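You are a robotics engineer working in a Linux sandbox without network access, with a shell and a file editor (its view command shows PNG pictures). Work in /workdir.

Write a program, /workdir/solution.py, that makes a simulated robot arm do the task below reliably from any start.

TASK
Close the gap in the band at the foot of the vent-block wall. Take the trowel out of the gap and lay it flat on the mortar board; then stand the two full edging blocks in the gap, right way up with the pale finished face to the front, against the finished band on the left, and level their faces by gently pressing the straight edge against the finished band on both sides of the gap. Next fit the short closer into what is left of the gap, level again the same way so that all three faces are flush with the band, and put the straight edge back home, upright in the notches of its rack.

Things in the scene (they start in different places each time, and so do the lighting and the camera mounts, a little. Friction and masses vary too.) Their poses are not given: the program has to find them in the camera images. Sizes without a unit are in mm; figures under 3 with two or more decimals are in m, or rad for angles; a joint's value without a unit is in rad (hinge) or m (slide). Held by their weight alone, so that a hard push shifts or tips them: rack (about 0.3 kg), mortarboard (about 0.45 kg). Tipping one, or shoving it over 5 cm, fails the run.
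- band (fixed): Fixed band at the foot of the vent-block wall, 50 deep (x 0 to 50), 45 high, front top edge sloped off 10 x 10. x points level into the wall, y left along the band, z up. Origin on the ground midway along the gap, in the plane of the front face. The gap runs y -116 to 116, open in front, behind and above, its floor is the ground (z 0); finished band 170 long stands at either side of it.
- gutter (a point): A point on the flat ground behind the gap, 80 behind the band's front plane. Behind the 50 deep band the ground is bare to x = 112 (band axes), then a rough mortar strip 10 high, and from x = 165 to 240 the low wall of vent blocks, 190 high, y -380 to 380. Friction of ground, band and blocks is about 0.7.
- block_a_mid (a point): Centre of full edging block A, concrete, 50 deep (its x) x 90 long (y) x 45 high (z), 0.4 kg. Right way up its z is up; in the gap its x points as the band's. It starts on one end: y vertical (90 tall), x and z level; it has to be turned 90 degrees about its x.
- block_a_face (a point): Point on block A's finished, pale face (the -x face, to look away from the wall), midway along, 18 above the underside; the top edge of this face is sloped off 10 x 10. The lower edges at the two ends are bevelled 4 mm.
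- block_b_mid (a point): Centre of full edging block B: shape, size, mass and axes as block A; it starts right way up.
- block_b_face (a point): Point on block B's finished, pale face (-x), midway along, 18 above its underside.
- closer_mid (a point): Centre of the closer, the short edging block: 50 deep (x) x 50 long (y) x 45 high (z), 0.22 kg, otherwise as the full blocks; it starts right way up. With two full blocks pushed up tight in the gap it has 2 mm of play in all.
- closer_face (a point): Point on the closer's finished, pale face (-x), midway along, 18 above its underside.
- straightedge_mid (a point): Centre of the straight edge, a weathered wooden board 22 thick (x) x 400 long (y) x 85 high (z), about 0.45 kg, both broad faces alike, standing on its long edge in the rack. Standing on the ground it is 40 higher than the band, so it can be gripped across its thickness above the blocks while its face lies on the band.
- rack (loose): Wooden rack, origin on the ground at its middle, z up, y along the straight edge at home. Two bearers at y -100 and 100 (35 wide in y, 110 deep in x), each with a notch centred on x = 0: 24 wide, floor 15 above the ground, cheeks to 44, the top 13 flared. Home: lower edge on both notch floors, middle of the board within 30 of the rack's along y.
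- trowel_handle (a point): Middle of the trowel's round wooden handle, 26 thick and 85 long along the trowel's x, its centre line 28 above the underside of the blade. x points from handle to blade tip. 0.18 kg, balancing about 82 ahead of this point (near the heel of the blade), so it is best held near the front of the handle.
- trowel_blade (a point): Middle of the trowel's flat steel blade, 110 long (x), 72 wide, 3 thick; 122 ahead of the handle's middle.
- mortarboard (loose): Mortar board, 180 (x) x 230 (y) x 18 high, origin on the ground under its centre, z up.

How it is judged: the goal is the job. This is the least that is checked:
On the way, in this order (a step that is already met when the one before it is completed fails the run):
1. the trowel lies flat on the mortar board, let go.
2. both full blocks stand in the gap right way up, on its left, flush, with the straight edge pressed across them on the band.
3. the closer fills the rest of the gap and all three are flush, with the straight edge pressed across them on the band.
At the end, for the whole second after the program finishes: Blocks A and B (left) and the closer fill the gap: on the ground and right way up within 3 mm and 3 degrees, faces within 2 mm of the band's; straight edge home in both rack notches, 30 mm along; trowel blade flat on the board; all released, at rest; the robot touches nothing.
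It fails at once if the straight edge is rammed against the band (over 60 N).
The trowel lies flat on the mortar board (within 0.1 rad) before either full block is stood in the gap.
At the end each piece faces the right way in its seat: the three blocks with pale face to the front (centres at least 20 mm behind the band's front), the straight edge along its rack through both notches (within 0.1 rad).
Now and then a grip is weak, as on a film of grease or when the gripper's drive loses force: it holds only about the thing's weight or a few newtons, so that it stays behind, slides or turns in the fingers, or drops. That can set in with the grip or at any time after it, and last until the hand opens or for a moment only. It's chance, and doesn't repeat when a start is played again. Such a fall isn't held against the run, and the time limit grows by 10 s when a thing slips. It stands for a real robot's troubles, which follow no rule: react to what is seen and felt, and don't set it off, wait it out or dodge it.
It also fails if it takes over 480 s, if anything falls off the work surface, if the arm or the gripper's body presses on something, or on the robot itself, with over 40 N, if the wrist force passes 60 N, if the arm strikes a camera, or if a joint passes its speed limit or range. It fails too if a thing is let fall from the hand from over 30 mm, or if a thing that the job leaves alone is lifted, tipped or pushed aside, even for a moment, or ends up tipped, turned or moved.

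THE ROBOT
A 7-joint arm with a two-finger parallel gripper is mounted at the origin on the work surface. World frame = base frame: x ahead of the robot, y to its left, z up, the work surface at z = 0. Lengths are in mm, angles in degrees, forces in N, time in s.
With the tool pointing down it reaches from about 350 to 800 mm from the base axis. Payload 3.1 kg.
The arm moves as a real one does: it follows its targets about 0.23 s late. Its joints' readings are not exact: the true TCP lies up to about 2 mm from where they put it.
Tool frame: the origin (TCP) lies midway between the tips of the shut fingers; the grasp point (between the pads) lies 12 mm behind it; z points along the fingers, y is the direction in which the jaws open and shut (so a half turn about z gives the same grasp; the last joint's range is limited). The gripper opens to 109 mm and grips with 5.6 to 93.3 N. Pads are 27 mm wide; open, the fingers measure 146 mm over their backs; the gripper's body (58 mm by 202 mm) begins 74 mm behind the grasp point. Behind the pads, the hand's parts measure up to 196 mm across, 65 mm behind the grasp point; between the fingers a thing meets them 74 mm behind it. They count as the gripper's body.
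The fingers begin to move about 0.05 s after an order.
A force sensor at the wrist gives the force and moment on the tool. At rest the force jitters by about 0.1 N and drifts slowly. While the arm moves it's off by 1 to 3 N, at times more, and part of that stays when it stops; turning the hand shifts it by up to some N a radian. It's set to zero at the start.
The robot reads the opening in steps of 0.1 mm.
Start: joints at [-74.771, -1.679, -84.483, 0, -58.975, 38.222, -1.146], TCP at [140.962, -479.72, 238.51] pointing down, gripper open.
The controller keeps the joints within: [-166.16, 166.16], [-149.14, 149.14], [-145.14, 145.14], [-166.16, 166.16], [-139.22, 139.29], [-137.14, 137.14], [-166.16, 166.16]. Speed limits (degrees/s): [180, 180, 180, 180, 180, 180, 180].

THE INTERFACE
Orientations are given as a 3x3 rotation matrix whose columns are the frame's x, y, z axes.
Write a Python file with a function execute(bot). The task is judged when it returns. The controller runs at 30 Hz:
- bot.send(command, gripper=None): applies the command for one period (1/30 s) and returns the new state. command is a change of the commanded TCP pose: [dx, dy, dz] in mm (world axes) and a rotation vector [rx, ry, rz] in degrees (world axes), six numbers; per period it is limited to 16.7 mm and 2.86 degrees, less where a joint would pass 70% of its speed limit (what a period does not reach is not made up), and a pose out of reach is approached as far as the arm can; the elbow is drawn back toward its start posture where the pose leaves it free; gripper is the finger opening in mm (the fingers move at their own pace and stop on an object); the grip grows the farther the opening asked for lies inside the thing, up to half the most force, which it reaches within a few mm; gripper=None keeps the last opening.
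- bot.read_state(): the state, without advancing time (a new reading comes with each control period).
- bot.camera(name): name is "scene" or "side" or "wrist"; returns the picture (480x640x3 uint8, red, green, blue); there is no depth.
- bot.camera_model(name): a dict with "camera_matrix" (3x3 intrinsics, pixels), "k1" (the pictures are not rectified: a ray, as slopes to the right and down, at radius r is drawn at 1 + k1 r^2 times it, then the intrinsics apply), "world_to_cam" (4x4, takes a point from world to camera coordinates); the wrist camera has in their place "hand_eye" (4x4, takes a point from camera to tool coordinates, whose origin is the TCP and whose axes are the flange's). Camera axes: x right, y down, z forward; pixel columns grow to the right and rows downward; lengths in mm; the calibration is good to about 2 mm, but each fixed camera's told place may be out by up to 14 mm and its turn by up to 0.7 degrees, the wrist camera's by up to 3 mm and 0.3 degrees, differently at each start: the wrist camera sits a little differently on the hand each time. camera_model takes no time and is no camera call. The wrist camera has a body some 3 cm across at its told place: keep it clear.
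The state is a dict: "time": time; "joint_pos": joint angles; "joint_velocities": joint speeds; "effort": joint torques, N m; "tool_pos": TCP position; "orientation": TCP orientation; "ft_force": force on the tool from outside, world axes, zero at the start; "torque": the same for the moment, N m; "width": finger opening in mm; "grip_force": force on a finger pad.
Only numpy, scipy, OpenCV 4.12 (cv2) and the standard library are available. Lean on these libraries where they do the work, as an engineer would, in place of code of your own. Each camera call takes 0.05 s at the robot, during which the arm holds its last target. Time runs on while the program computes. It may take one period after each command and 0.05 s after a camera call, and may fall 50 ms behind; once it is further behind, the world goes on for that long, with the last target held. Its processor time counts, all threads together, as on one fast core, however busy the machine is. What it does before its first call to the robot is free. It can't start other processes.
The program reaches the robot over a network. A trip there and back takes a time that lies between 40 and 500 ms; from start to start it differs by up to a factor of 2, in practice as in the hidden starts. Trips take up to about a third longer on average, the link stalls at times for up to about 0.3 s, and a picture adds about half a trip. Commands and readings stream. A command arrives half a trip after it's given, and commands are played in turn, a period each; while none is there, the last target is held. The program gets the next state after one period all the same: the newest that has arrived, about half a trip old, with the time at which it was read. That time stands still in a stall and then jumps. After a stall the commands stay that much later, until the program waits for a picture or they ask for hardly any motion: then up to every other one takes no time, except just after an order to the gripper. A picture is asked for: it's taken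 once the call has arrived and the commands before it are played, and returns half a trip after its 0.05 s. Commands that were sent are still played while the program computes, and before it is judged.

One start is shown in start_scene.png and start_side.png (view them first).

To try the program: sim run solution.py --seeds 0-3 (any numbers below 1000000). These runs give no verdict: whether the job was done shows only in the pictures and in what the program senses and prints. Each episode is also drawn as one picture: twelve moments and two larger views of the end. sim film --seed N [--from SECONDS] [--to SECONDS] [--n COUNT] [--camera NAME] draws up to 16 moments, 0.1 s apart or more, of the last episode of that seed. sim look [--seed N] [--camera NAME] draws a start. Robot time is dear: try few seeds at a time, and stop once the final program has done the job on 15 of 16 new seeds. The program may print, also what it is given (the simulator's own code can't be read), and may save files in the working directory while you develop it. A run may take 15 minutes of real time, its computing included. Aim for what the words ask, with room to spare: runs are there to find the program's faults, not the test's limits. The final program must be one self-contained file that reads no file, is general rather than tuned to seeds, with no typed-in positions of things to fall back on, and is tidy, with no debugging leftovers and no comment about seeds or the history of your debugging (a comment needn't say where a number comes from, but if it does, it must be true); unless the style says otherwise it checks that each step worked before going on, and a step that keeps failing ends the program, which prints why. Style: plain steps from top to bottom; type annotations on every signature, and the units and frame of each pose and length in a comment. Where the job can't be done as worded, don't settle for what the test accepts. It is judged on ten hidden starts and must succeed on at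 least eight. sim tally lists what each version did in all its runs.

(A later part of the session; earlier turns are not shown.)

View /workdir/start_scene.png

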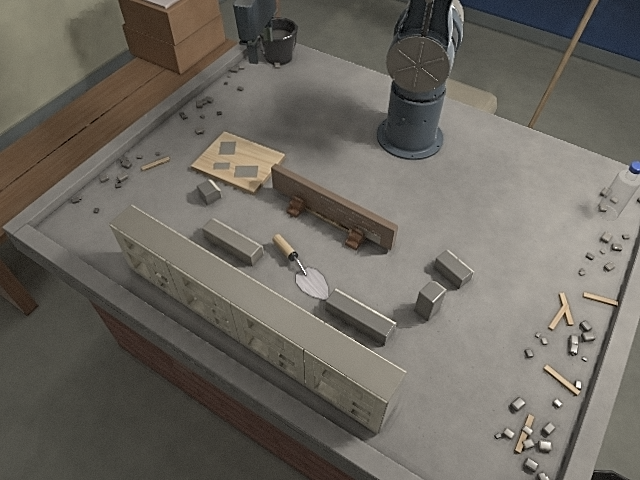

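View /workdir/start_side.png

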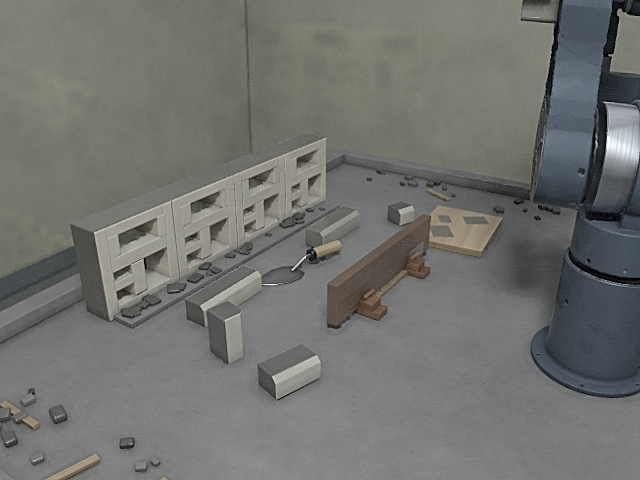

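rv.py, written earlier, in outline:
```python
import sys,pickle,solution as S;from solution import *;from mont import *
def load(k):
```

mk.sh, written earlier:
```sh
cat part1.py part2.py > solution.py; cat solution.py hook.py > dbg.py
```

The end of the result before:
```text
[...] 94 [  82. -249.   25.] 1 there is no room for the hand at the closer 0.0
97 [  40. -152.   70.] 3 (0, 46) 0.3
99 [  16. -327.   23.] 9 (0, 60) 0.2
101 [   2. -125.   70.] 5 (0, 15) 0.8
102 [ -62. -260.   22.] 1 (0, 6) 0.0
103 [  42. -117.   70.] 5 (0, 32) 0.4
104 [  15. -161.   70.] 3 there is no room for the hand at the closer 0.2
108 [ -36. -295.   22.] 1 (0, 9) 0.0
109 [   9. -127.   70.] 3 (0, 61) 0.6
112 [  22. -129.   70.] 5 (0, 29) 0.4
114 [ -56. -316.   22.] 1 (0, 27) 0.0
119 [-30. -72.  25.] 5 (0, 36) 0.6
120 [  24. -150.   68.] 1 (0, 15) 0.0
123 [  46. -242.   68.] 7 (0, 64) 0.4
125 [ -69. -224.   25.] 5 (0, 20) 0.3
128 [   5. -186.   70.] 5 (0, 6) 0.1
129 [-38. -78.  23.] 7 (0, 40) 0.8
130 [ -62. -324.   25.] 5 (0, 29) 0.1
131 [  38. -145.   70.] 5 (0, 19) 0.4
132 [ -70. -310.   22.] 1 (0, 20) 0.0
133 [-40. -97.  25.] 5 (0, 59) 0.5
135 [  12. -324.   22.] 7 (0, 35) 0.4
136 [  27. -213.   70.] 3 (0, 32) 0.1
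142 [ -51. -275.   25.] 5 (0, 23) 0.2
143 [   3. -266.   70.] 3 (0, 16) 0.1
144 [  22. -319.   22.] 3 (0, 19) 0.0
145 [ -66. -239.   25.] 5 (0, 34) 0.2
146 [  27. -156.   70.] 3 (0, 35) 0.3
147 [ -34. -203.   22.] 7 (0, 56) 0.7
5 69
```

```bash
cd /workdir; sh mk.sh; (cat dbg.py; echo "PLAN={('closer',1):(170,-1),('straight edge',2):(75,-1)}"; cat inj.py) > inj2.py
(sim run inj2.py --seeds 9 > o1.txt &  sim run dbg.py --seeds 11-13 > o2.txt; wait); grep -v v0-10 o1.txt | sed -n '1,3p;/set and level the full/,$p'; grep -vE "v0-10|take |grip .*gf 47|feel" o2.txt
```

```text
seed 9: ran (472.74 s, 12.11 s of it while the program computed)
  peaks (forces smoothed over 0.04 s; joint_speed as a share of its limit): {'wrist_N': 15.63, 'joint_speed': 0.48}
  printed:
      228 s  done: set and level the full blocks
       [238.2] search CLOSER 0.86 [ 576.28 -376.92   22.5 ] h7.4 up[0 0 1] v36-37 cpu 0.7
       [246.1] take closer [ 576. -377.   14.  277.    0.]
       [248.9] grip CLOSER 0 0.80 Fz -2.3 gf 47 z 69 v39
       [250.1] INJECT [ 630. -215.   68.  274.    0.]
      251 s  set the closer: it slipped from the fingers
       [261.2] search CLOSER 0.81 [ 611.87 -234.95   22.5 ] h5.0 up[0 0 1] v40-41 cpu 0.7
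       [270.2] take closer [ 612. -235.   14.  185.    0.]
       [271.9] grip CLOSER 0 0.73 Fz -2.5 gf 47 z 24 v43
       [274.6] grip CLOSER 2 0.38 Fz -2.4 gf 47 z 24 v44
       [278.7] feel [-0. -0. -1.] True 10.2 peak 14
       [289.3] search CLOSER 0.85 [ 571.87 -315.26   22.5 ] h-25.4 up[0 0 1] v45-46 cpu 0.7
      297 s  set the closer: the fingers grip with only 27 N
       [299.0] feel [-0. -0. -1.] False 1.9 peak 5
       [308.1] search CLOSER 0.85 [ 571.91 -315.     22.5 ] h-26.0 up[0 0 1] v48-49 cpu 0.8
       [315.8] take closer [ 572. -315.   14.  244.    0.]
       [318.5] grip CLOSER 0 0.86 Fz -2.7 gf 47 z 68 v51
       [322.3] grip CLOSER 0 0.71 Fz -2.6 gf 47 z 68 v52
       [336.0] feel [-0. -0. -1.] True 12.4 peak 14
       [336.0] lower_in ptp F [0.8  0.82 0.84] dy 0.0
      337 s  done: set the closer
       [344.5] search STRAIGHT_EDGE 0.73 [556.79 -17.    42.5 ] h-178.4 up[0 0 1] v53-54 cpu 0.6
       [351.3] take straight edge [557. -17.  52. 272.   0.]
       [354.9] grip STRAIGHT_EDGE 0 0.91 Fz -4.0 gf 47 z 55 v56
       [369.5] feel [-0. -0. -1.] True 4.2 peak 14
       [369.5] press 18.2s max 15.0 dyaw 0.71
       [379.8] gap [633.86 -14.15   0.  ] h1.6 up[0 0 1] [array([ 0.08, -0.37,  0.24]), array([-0.18, -0.7 ,  0.01]), array([ 0.34, -0.31,  0.68])] 0.42
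      380 s  done: fit the closer and level all three
       [392.9] take straight edge [555. -17.  23. 272.   0.]
       [395.5] grip STRAIGHT_EDGE 0 0.86 Fz -4.0 gf 47 z 74 v63
       [396.1] INJECT [478. -26.  74. 269.   0.]
      397 s  put the straight edge home: it slipped from the fingers
       [411.9] search STRAIGHT_EDGE 0.41 [454.56  -2.99  57.5 ] h177.3 up[0 0 1] v66-67 cpu 0.5
      418 s  put the straight edge home: the fingers closed to 15 mm, not 22 mm
       [431.2] search STRAIGHT_EDGE 0.38 [458.31  -3.22  57.5 ] h178.8 up[0 0 1] v70-71 cpu 0.8
      437 s  put the straight edge home: the fingers closed to 15 mm, not 22 mm
       [450.5] search STRAIGHT_EDGE 0.34 [603.44 -47.26  42.5 ] h-177.4 up[0 0 1] v74-75 cpu 0.8
       [461.9] search STRAIGHT_EDGE 0.40 [600.2  -16.17  57.5 ] h-178.4 up[0 0 1] v76-79 cpu 1.5
       [469.3] search STRAIGHT_EDGE 0.48 [640.76  32.15  57.5 ] h-178.5 up[0 0 1] v80-81 cpu 0.6
    Stopped: there is no room for the hand at the straight edge
    file 314.65 he [ 1.03  0.03 -0.73] jmin [ -75.  -20. -113.  -39.  -70.   15. -142.] jmax [ 60.  55. -36.  40. -32.  63. 131.]
seed 9 drawn, picture: /workdir/pics/film_30_9.png
1 run
seed 11: ran (390.32 s, 7.85 s of it while the program computed)
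  peaks (forces smoothed over 0.04 s; joint_speed as a share of its limit): {'wrist_N': 18.68, 'joint_speed': 0.47}
  printed:
       41 s  done: find everything
       [80.6] search TROWEL 0.79 [ 394.67 -465.58   46.  ] h93.1 up[0 0 1] v14-15 cpu 0.2
       81 s  done: lay the trowel on the mortar board
      112 s  done: set the block B
      123 s  set the block A: the fingers grip with only 9 N
       [136.1] search FULL_BLOCK 0.76 [579.83 312.78  45.  ] h17.0 up[0 1 0] v20-21 cpu 0.8
       [177.6] search FULL_BLOCK 0.80 [540.72 311.1   22.5 ] h16.9 up[0 0 1] v25-26 cpu 1.0
      211 s  done: set the block A
       [256.0] press 18.2s max 15.4 dyaw 0.58
       [267.0] gap [622.89 -13.24   0.  ] h-0.1 up[0 0 1] [array([ 0.08, -0.02,  0.04]), array([ 0.05, -0.27,  0.04])] 0.45
      267 s  done: set and level the full blocks
       [276.1] search CLOSER 0.86 [ 552.58 -342.23   22.5 ] h18.1 up[0 0 1] v39-40 cpu 0.9
       [306.8] lower_in ptp F [0.8  0.78 0.81] dy 0.0
      308 s  done: set the closer
       [333.9] press 18.2s max 16.1 dyaw 0.67
       [345.1] gap [623.2  -13.65   0.  ] h-0.1 up[0 0 1] [array([-0.09, -0.14,  0.04]), array([-0.06, -0.57,  0.19]), array([0.01, 0.09, 0.47])] 0.45
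      345 s  done: fit the closer and level all three
       [386.6] search STRAIGHT_EDGE 0.79 [438.59 -17.64  57.5 ] h-1.1 up[0 0 1] v54-55 cpu 0.6
      387 s  done: put the straight edge home
    file 319.20 he [-1.6  -0.78 -2.3 ] jmin [ -75.  -15. -110.  -37.  -67.   19. -143.] jmax [ 56.  58. -42.  43. -37.  70. 131.]
seed 12: ran (338.73 s, 7.73 s of it while the program computed)
  peaks (forces smoothed over 0.04 s; joint_speed as a share of its limit): {'wrist_N': 15.72, 'joint_speed': 0.48}
  printed:
       38 s  done: find everything
       [72.6] search TROWEL 0.80 [ 386.82 -459.36   46.  ] h85.6 up[0 0 1] v14-15 cpu 0.3
       73 s  done: lay the trowel on the mortar board
      102 s  done: set the block B
       [139.9] search FULL_BLOCK 0.67 [552.32 335.24  22.5 ] h21.8 up[0 0 1] v22-23 cpu 0.6
      171 s  done: set the block A
       [212.6] press 17.5s max 15.4 dyaw 0.58
       [222.8] gap [629.14  25.72   0.  ] h-2.2 up[0 0 1] [array([-0.33, -0.31,  0.32]), array([-0.25,  0.1 ,  0.27])] 0.49
      223 s  done: set and level the full blocks
       [231.8] search CLOSER 0.92 [ 550.5  -369.95   22.5 ] h12.5 up[0 0 1] v36-37 cpu 0.6
       [242.5] grip CLOSER 2 0.68 Fz -2.6 gf 46 z 68 v39
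       [246.7] grip CLOSER 2 0.59 Fz -2.5 gf 46 z 68 v40
       [260.7] lower_in ptp F [0.67 1.58 0.89] dy 0.002941324671795087
      262 s  done: set the closer
       [287.0] press 17.9s max 15.5 dyaw 0.57
       [297.4] gap [629.22  26.06   0.  ] h-2.2 up[0 0 1] [array([-0.17, -0.24,  0.24]), array([-0.32, -0.02,  0.5 ]), array([-0.66, -0.52,  0.57])] 0.50
      297 s  done: fit the closer and level all three
       [335.5] search STRAIGHT_EDGE 0.82 [437.3  -20.86  57.5 ] h179.6 up[0 0 1] v51-52 cpu 0.7
      335 s  done: put the straight edge home
    file 352.14 he [ 2.57 -0.76  0.35] jmin [ -75.  -20. -110.  -38.  -67.   19. -143.] jmax [ 58.  60. -43.  42. -37.  69. 131.]
seed 13: ran (390.27 s, 9.95 s of it while the program computed)
  peaks (forces smoothed over 0.04 s; joint_speed as a share of its limit): {'wrist_N': 19.12, 'joint_speed': 0.48}
  printed:
       42 s  done: find everything
       [81.3] search TROWEL 0.81 [ 380.72 -463.88   46.  ] h85.2 up[0 0 1] v14-15 cpu 0.2
       81 s  done: lay the trowel on the mortar board
      113 s  done: set the block B
      123 s  set the block A: the fingers grip with only 20 N
       [135.8] search FULL_BLOCK 0.84 [553.84 335.4   45.  ] h-4.5 up[0 1 0] v20-21 cpu 1.0
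       [175.1] search FULL_BLOCK 0.84 [554.77 333.52  22.5 ] h25.7 up[0 0 1] v25-26 cpu 1.0
      211 s  done: set the block A
       [257.7] press 17.5s max 15.8 dyaw 0.52
       [268.8] gap [631.58 -27.29   0.  ] h1.2 up[0 0 1] [array([0.08, 0.08, 0.02]), array([-0.16,  0.29,  0.01])] 0.47
      269 s  done: set and level the full blocks
       [278.1] search CLOSER 0.91 [ 575.15 -350.82   22.5 ] h20.6 up[0 0 1] v39-40 cpu 0.6
       [308.2] lower_in ptp F [1.9  4.99 7.75] dy 1.3930855126378958
      310 s  done: set the closer
       [334.8] press 17.9s max 14.9 dyaw 0.68
       [345.7] gap [630.57 -26.35   0.  ] h1.0 up[0 0 1] [array([ 0.04, -0.16,  0.12]), array([ 0.16, -0.8 ,  0.18]), array([ 0.38, -0.01,  0.36])] 0.47
      346 s  done: fit the closer and level all three
       [386.5] search STRAIGHT_EDGE 0.76 [432.02 -22.76  57.5 ] h-0.2 up[0 0 1] v54-55 cpu 0.7
      387 s  done: put the straight edge home
    file 286.90 he [ 1.9  -0.92 -0.43] jmin [ -75.  -21. -111.  -39.  -67.   19. -143.] jmax [ 59.  56. -45.  51. -37.  65. 131.]
seed 11 drawn, picture: /workdir/pics/film_33_11.png
seed 12 drawn, picture: /workdir/pics/film_33_12.png
seed 13 drawn, picture: /workdir/pics/film_33_13.png
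3 run
```

```bash
cd /workdir; python3 rv.py 314.65 63 64 65 66 67 70; cp m.png m2.png; python3 rv.py 286.90 36 37 38 46 47 48; grep -E "v0-10" o2.txt | grep BAND; python3 - <<'E'
from rv import *
D,V=load('314.65');L=D['log']
for r in L[(L[:,0]>395)&(L[:,0]<400)][::4]: print(r[0].round(1),r[1:5],r[6:9],r[9:12],r[15:17])
E
```

View /workdir/m2.png

View /workdir/m.png

```text
       [40.9] search BAND 0.75 [622.93 -12.59   0.  ] h-0.2 up[0 0 1] v0-10 cpu 1.7
       [37.5] search BAND 0.74 [629.46  26.43   0.  ] h-2.3 up[0 0 1] v0-10 cpu 2.0
       [41.6] search BAND 0.69 [631.53 -26.57   0.  ] h1.0 up[0 0 1] v0-10 cpu 1.9
395.5 [555.2  -16.6   74.   271.82] [554.71 -16.31  73.79] [-1.9   1.05 -4.04] [21.82 46.64]
395.7 [550.35 -17.21  74.   271.63] [554.73 -16.33  73.8 ] [-1.96  0.99 -4.22] [21.82 46.64]
395.8 [536.49 -18.95  74.   271.08] [554.73 -16.33  73.79] [-1.9   0.97 -4.15] [21.82 46.64]
395.9 [515.6  -21.57  74.   270.26] [554.73 -16.33  73.8 ] [-1.94  1.01 -4.26] [21.82 46.64]
396.0 [490.69 -24.69  74.   269.29] [554.72 -16.32  73.79] [-1.95  1.04 -4.24] [21.82 46.64]
396.2 [465.31 -27.87  74.   268.29] [553.75 -16.33  74.52] [-1.44  0.83 -3.8 ] [21.82 46.64]
396.3 [443.11 -30.66  74.   267.42] [548.14 -16.4   74.24] [-0.82  1.46 -3.94] [21.82 46.64]
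396.5 [427.27 -32.64  74.   266.8 ] [531.46 -18.74  74.08] [-2.09  0.93 -3.98] [21.82 46.64]
396.6 [420.04 -33.55  74.   266.52] [508.71 -21.91  75.07] [-2.47  1.85 -0.63] [22.82  0.  ]
396.7 [419.74 -33.59  74.   266.51] [488.88 -24.79  76.4 ] [-1.61  0.19  0.14] [24.3  0. ]
396.9 [419.74 -33.59  74.   266.51] [466.39 -27.78  76.87] [-1.19  1.71  0.18] [24.55  0.  ]
397.0 [419.74 -33.59  74.   266.51] [443.36 -30.78  77.13] [-1.79  0.   -0.48] [17.61  0.  ]
397.1 [419.74 -33.59  74.   266.51] [432.41 -32.2   77.23] [-2.81  0.64 -0.93] [15.38  0.  ]
397.3 [419.74 -33.59  74.   266.51] [423.96 -33.38  76.07] [-2.01  1.5  -0.79] [15.  0.]
397.4 [419.74 -33.59  74.   266.51] [420.92 -33.36  74.4 ] [-2.13  1.05 -0.65] [15.  0.]
397.5 [419.74 -33.59  74.   266.51] [419.9  -33.35  73.79] [-1.71  1.14 -0.6 ] [15.  0.]
397.7 [419.74 -33.59  74.   266.51] [419.56 -33.35  73.73] [-1.71  1.15 -0.25] [15.  0.]
397.8 [419.74 -33.59  74.   266.51] [419.43 -33.35  73.75] [-1.8   1.12 -0.25] [15.  0.]
397.9 [419.74 -33.59  74.   266.51] [419.3  -33.35  73.74] [-1.63  1.01 -0.29] [15.  0.]
398.1 [419.74 -33.59  74.   266.51] [419.22 -33.34  73.76] [-1.81  1.06 -0.39] [15.  0.]
398.2 [419.74 -33.59  74.   266.51] [419.28 -33.35  73.78] [-1.79  0.9  -0.29] [15.  0.]
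398.3 [419.74 -33.59  74.   266.51] [419.29 -33.35  73.8 ] [-1.74  1.13 -0.47] [15.  0.]
398.5 [419.74 -33.59  74.   266.51] [419.28 -33.35  73.8 ] [-1.81  1.03 -0.43] [15.  0.]
398.6 [419.74 -33.59  74.   266.51] [419.29 -33.35  73.8 ] [-1.82  1.17 -0.27] [15.  0.]
398.7 [419.74 -33.59  74.   266.51] [419.28 -33.35  73.79] [-1.72  1.11 -0.24] [15.  0.]
398.9 [419.74 -33.59  74.   266.51] [419.28 -33.35  73.79] [-1.83  1.07 -0.36] [15.  0.]
399.0 [419.74 -33.59  74.   266.51] [419.28 -33.35  73.8 ] [-1.83  1.12 -0.35] [15.  0.]
399.1 [419.74 -33.59  74.   266.51] [419.3  -33.34  73.8 ] [-1.9   0.98 -0.41] [15.  0.]
399.2 [419.74 -33.59  74.   266.51] [419.3  -33.35  73.81] [-1.74  0.9  -0.4 ] [15.  0.]
399.4 [419.74 -33.59  74.   266.51] [419.29 -33.35  73.81] [-1.77  1.04 -0.31] [15.  0.]
399.5 [419.74 -33.59  74.   266.51] [419.29 -33.35  73.8 ] [-1.82  0.91 -0.45] [26.54  0.  ]
399.7 [419.74 -33.59  76.72 266.51] [419.3  -33.34  73.8 ] [-1.71  1.13 -0.4 ] [28.89  0.  ]
399.8 [419.74 -33.59  87.65 266.51] [419.29 -33.35  73.8 ] [-1.76  1.06 -0.33] [29.02  0.  ]
399.9 [419.74 -33.59 102.91 266.51] [419.28 -33.35  73.8 ] [-1.76  1.05 -0.45] [29.02  0.  ]
```

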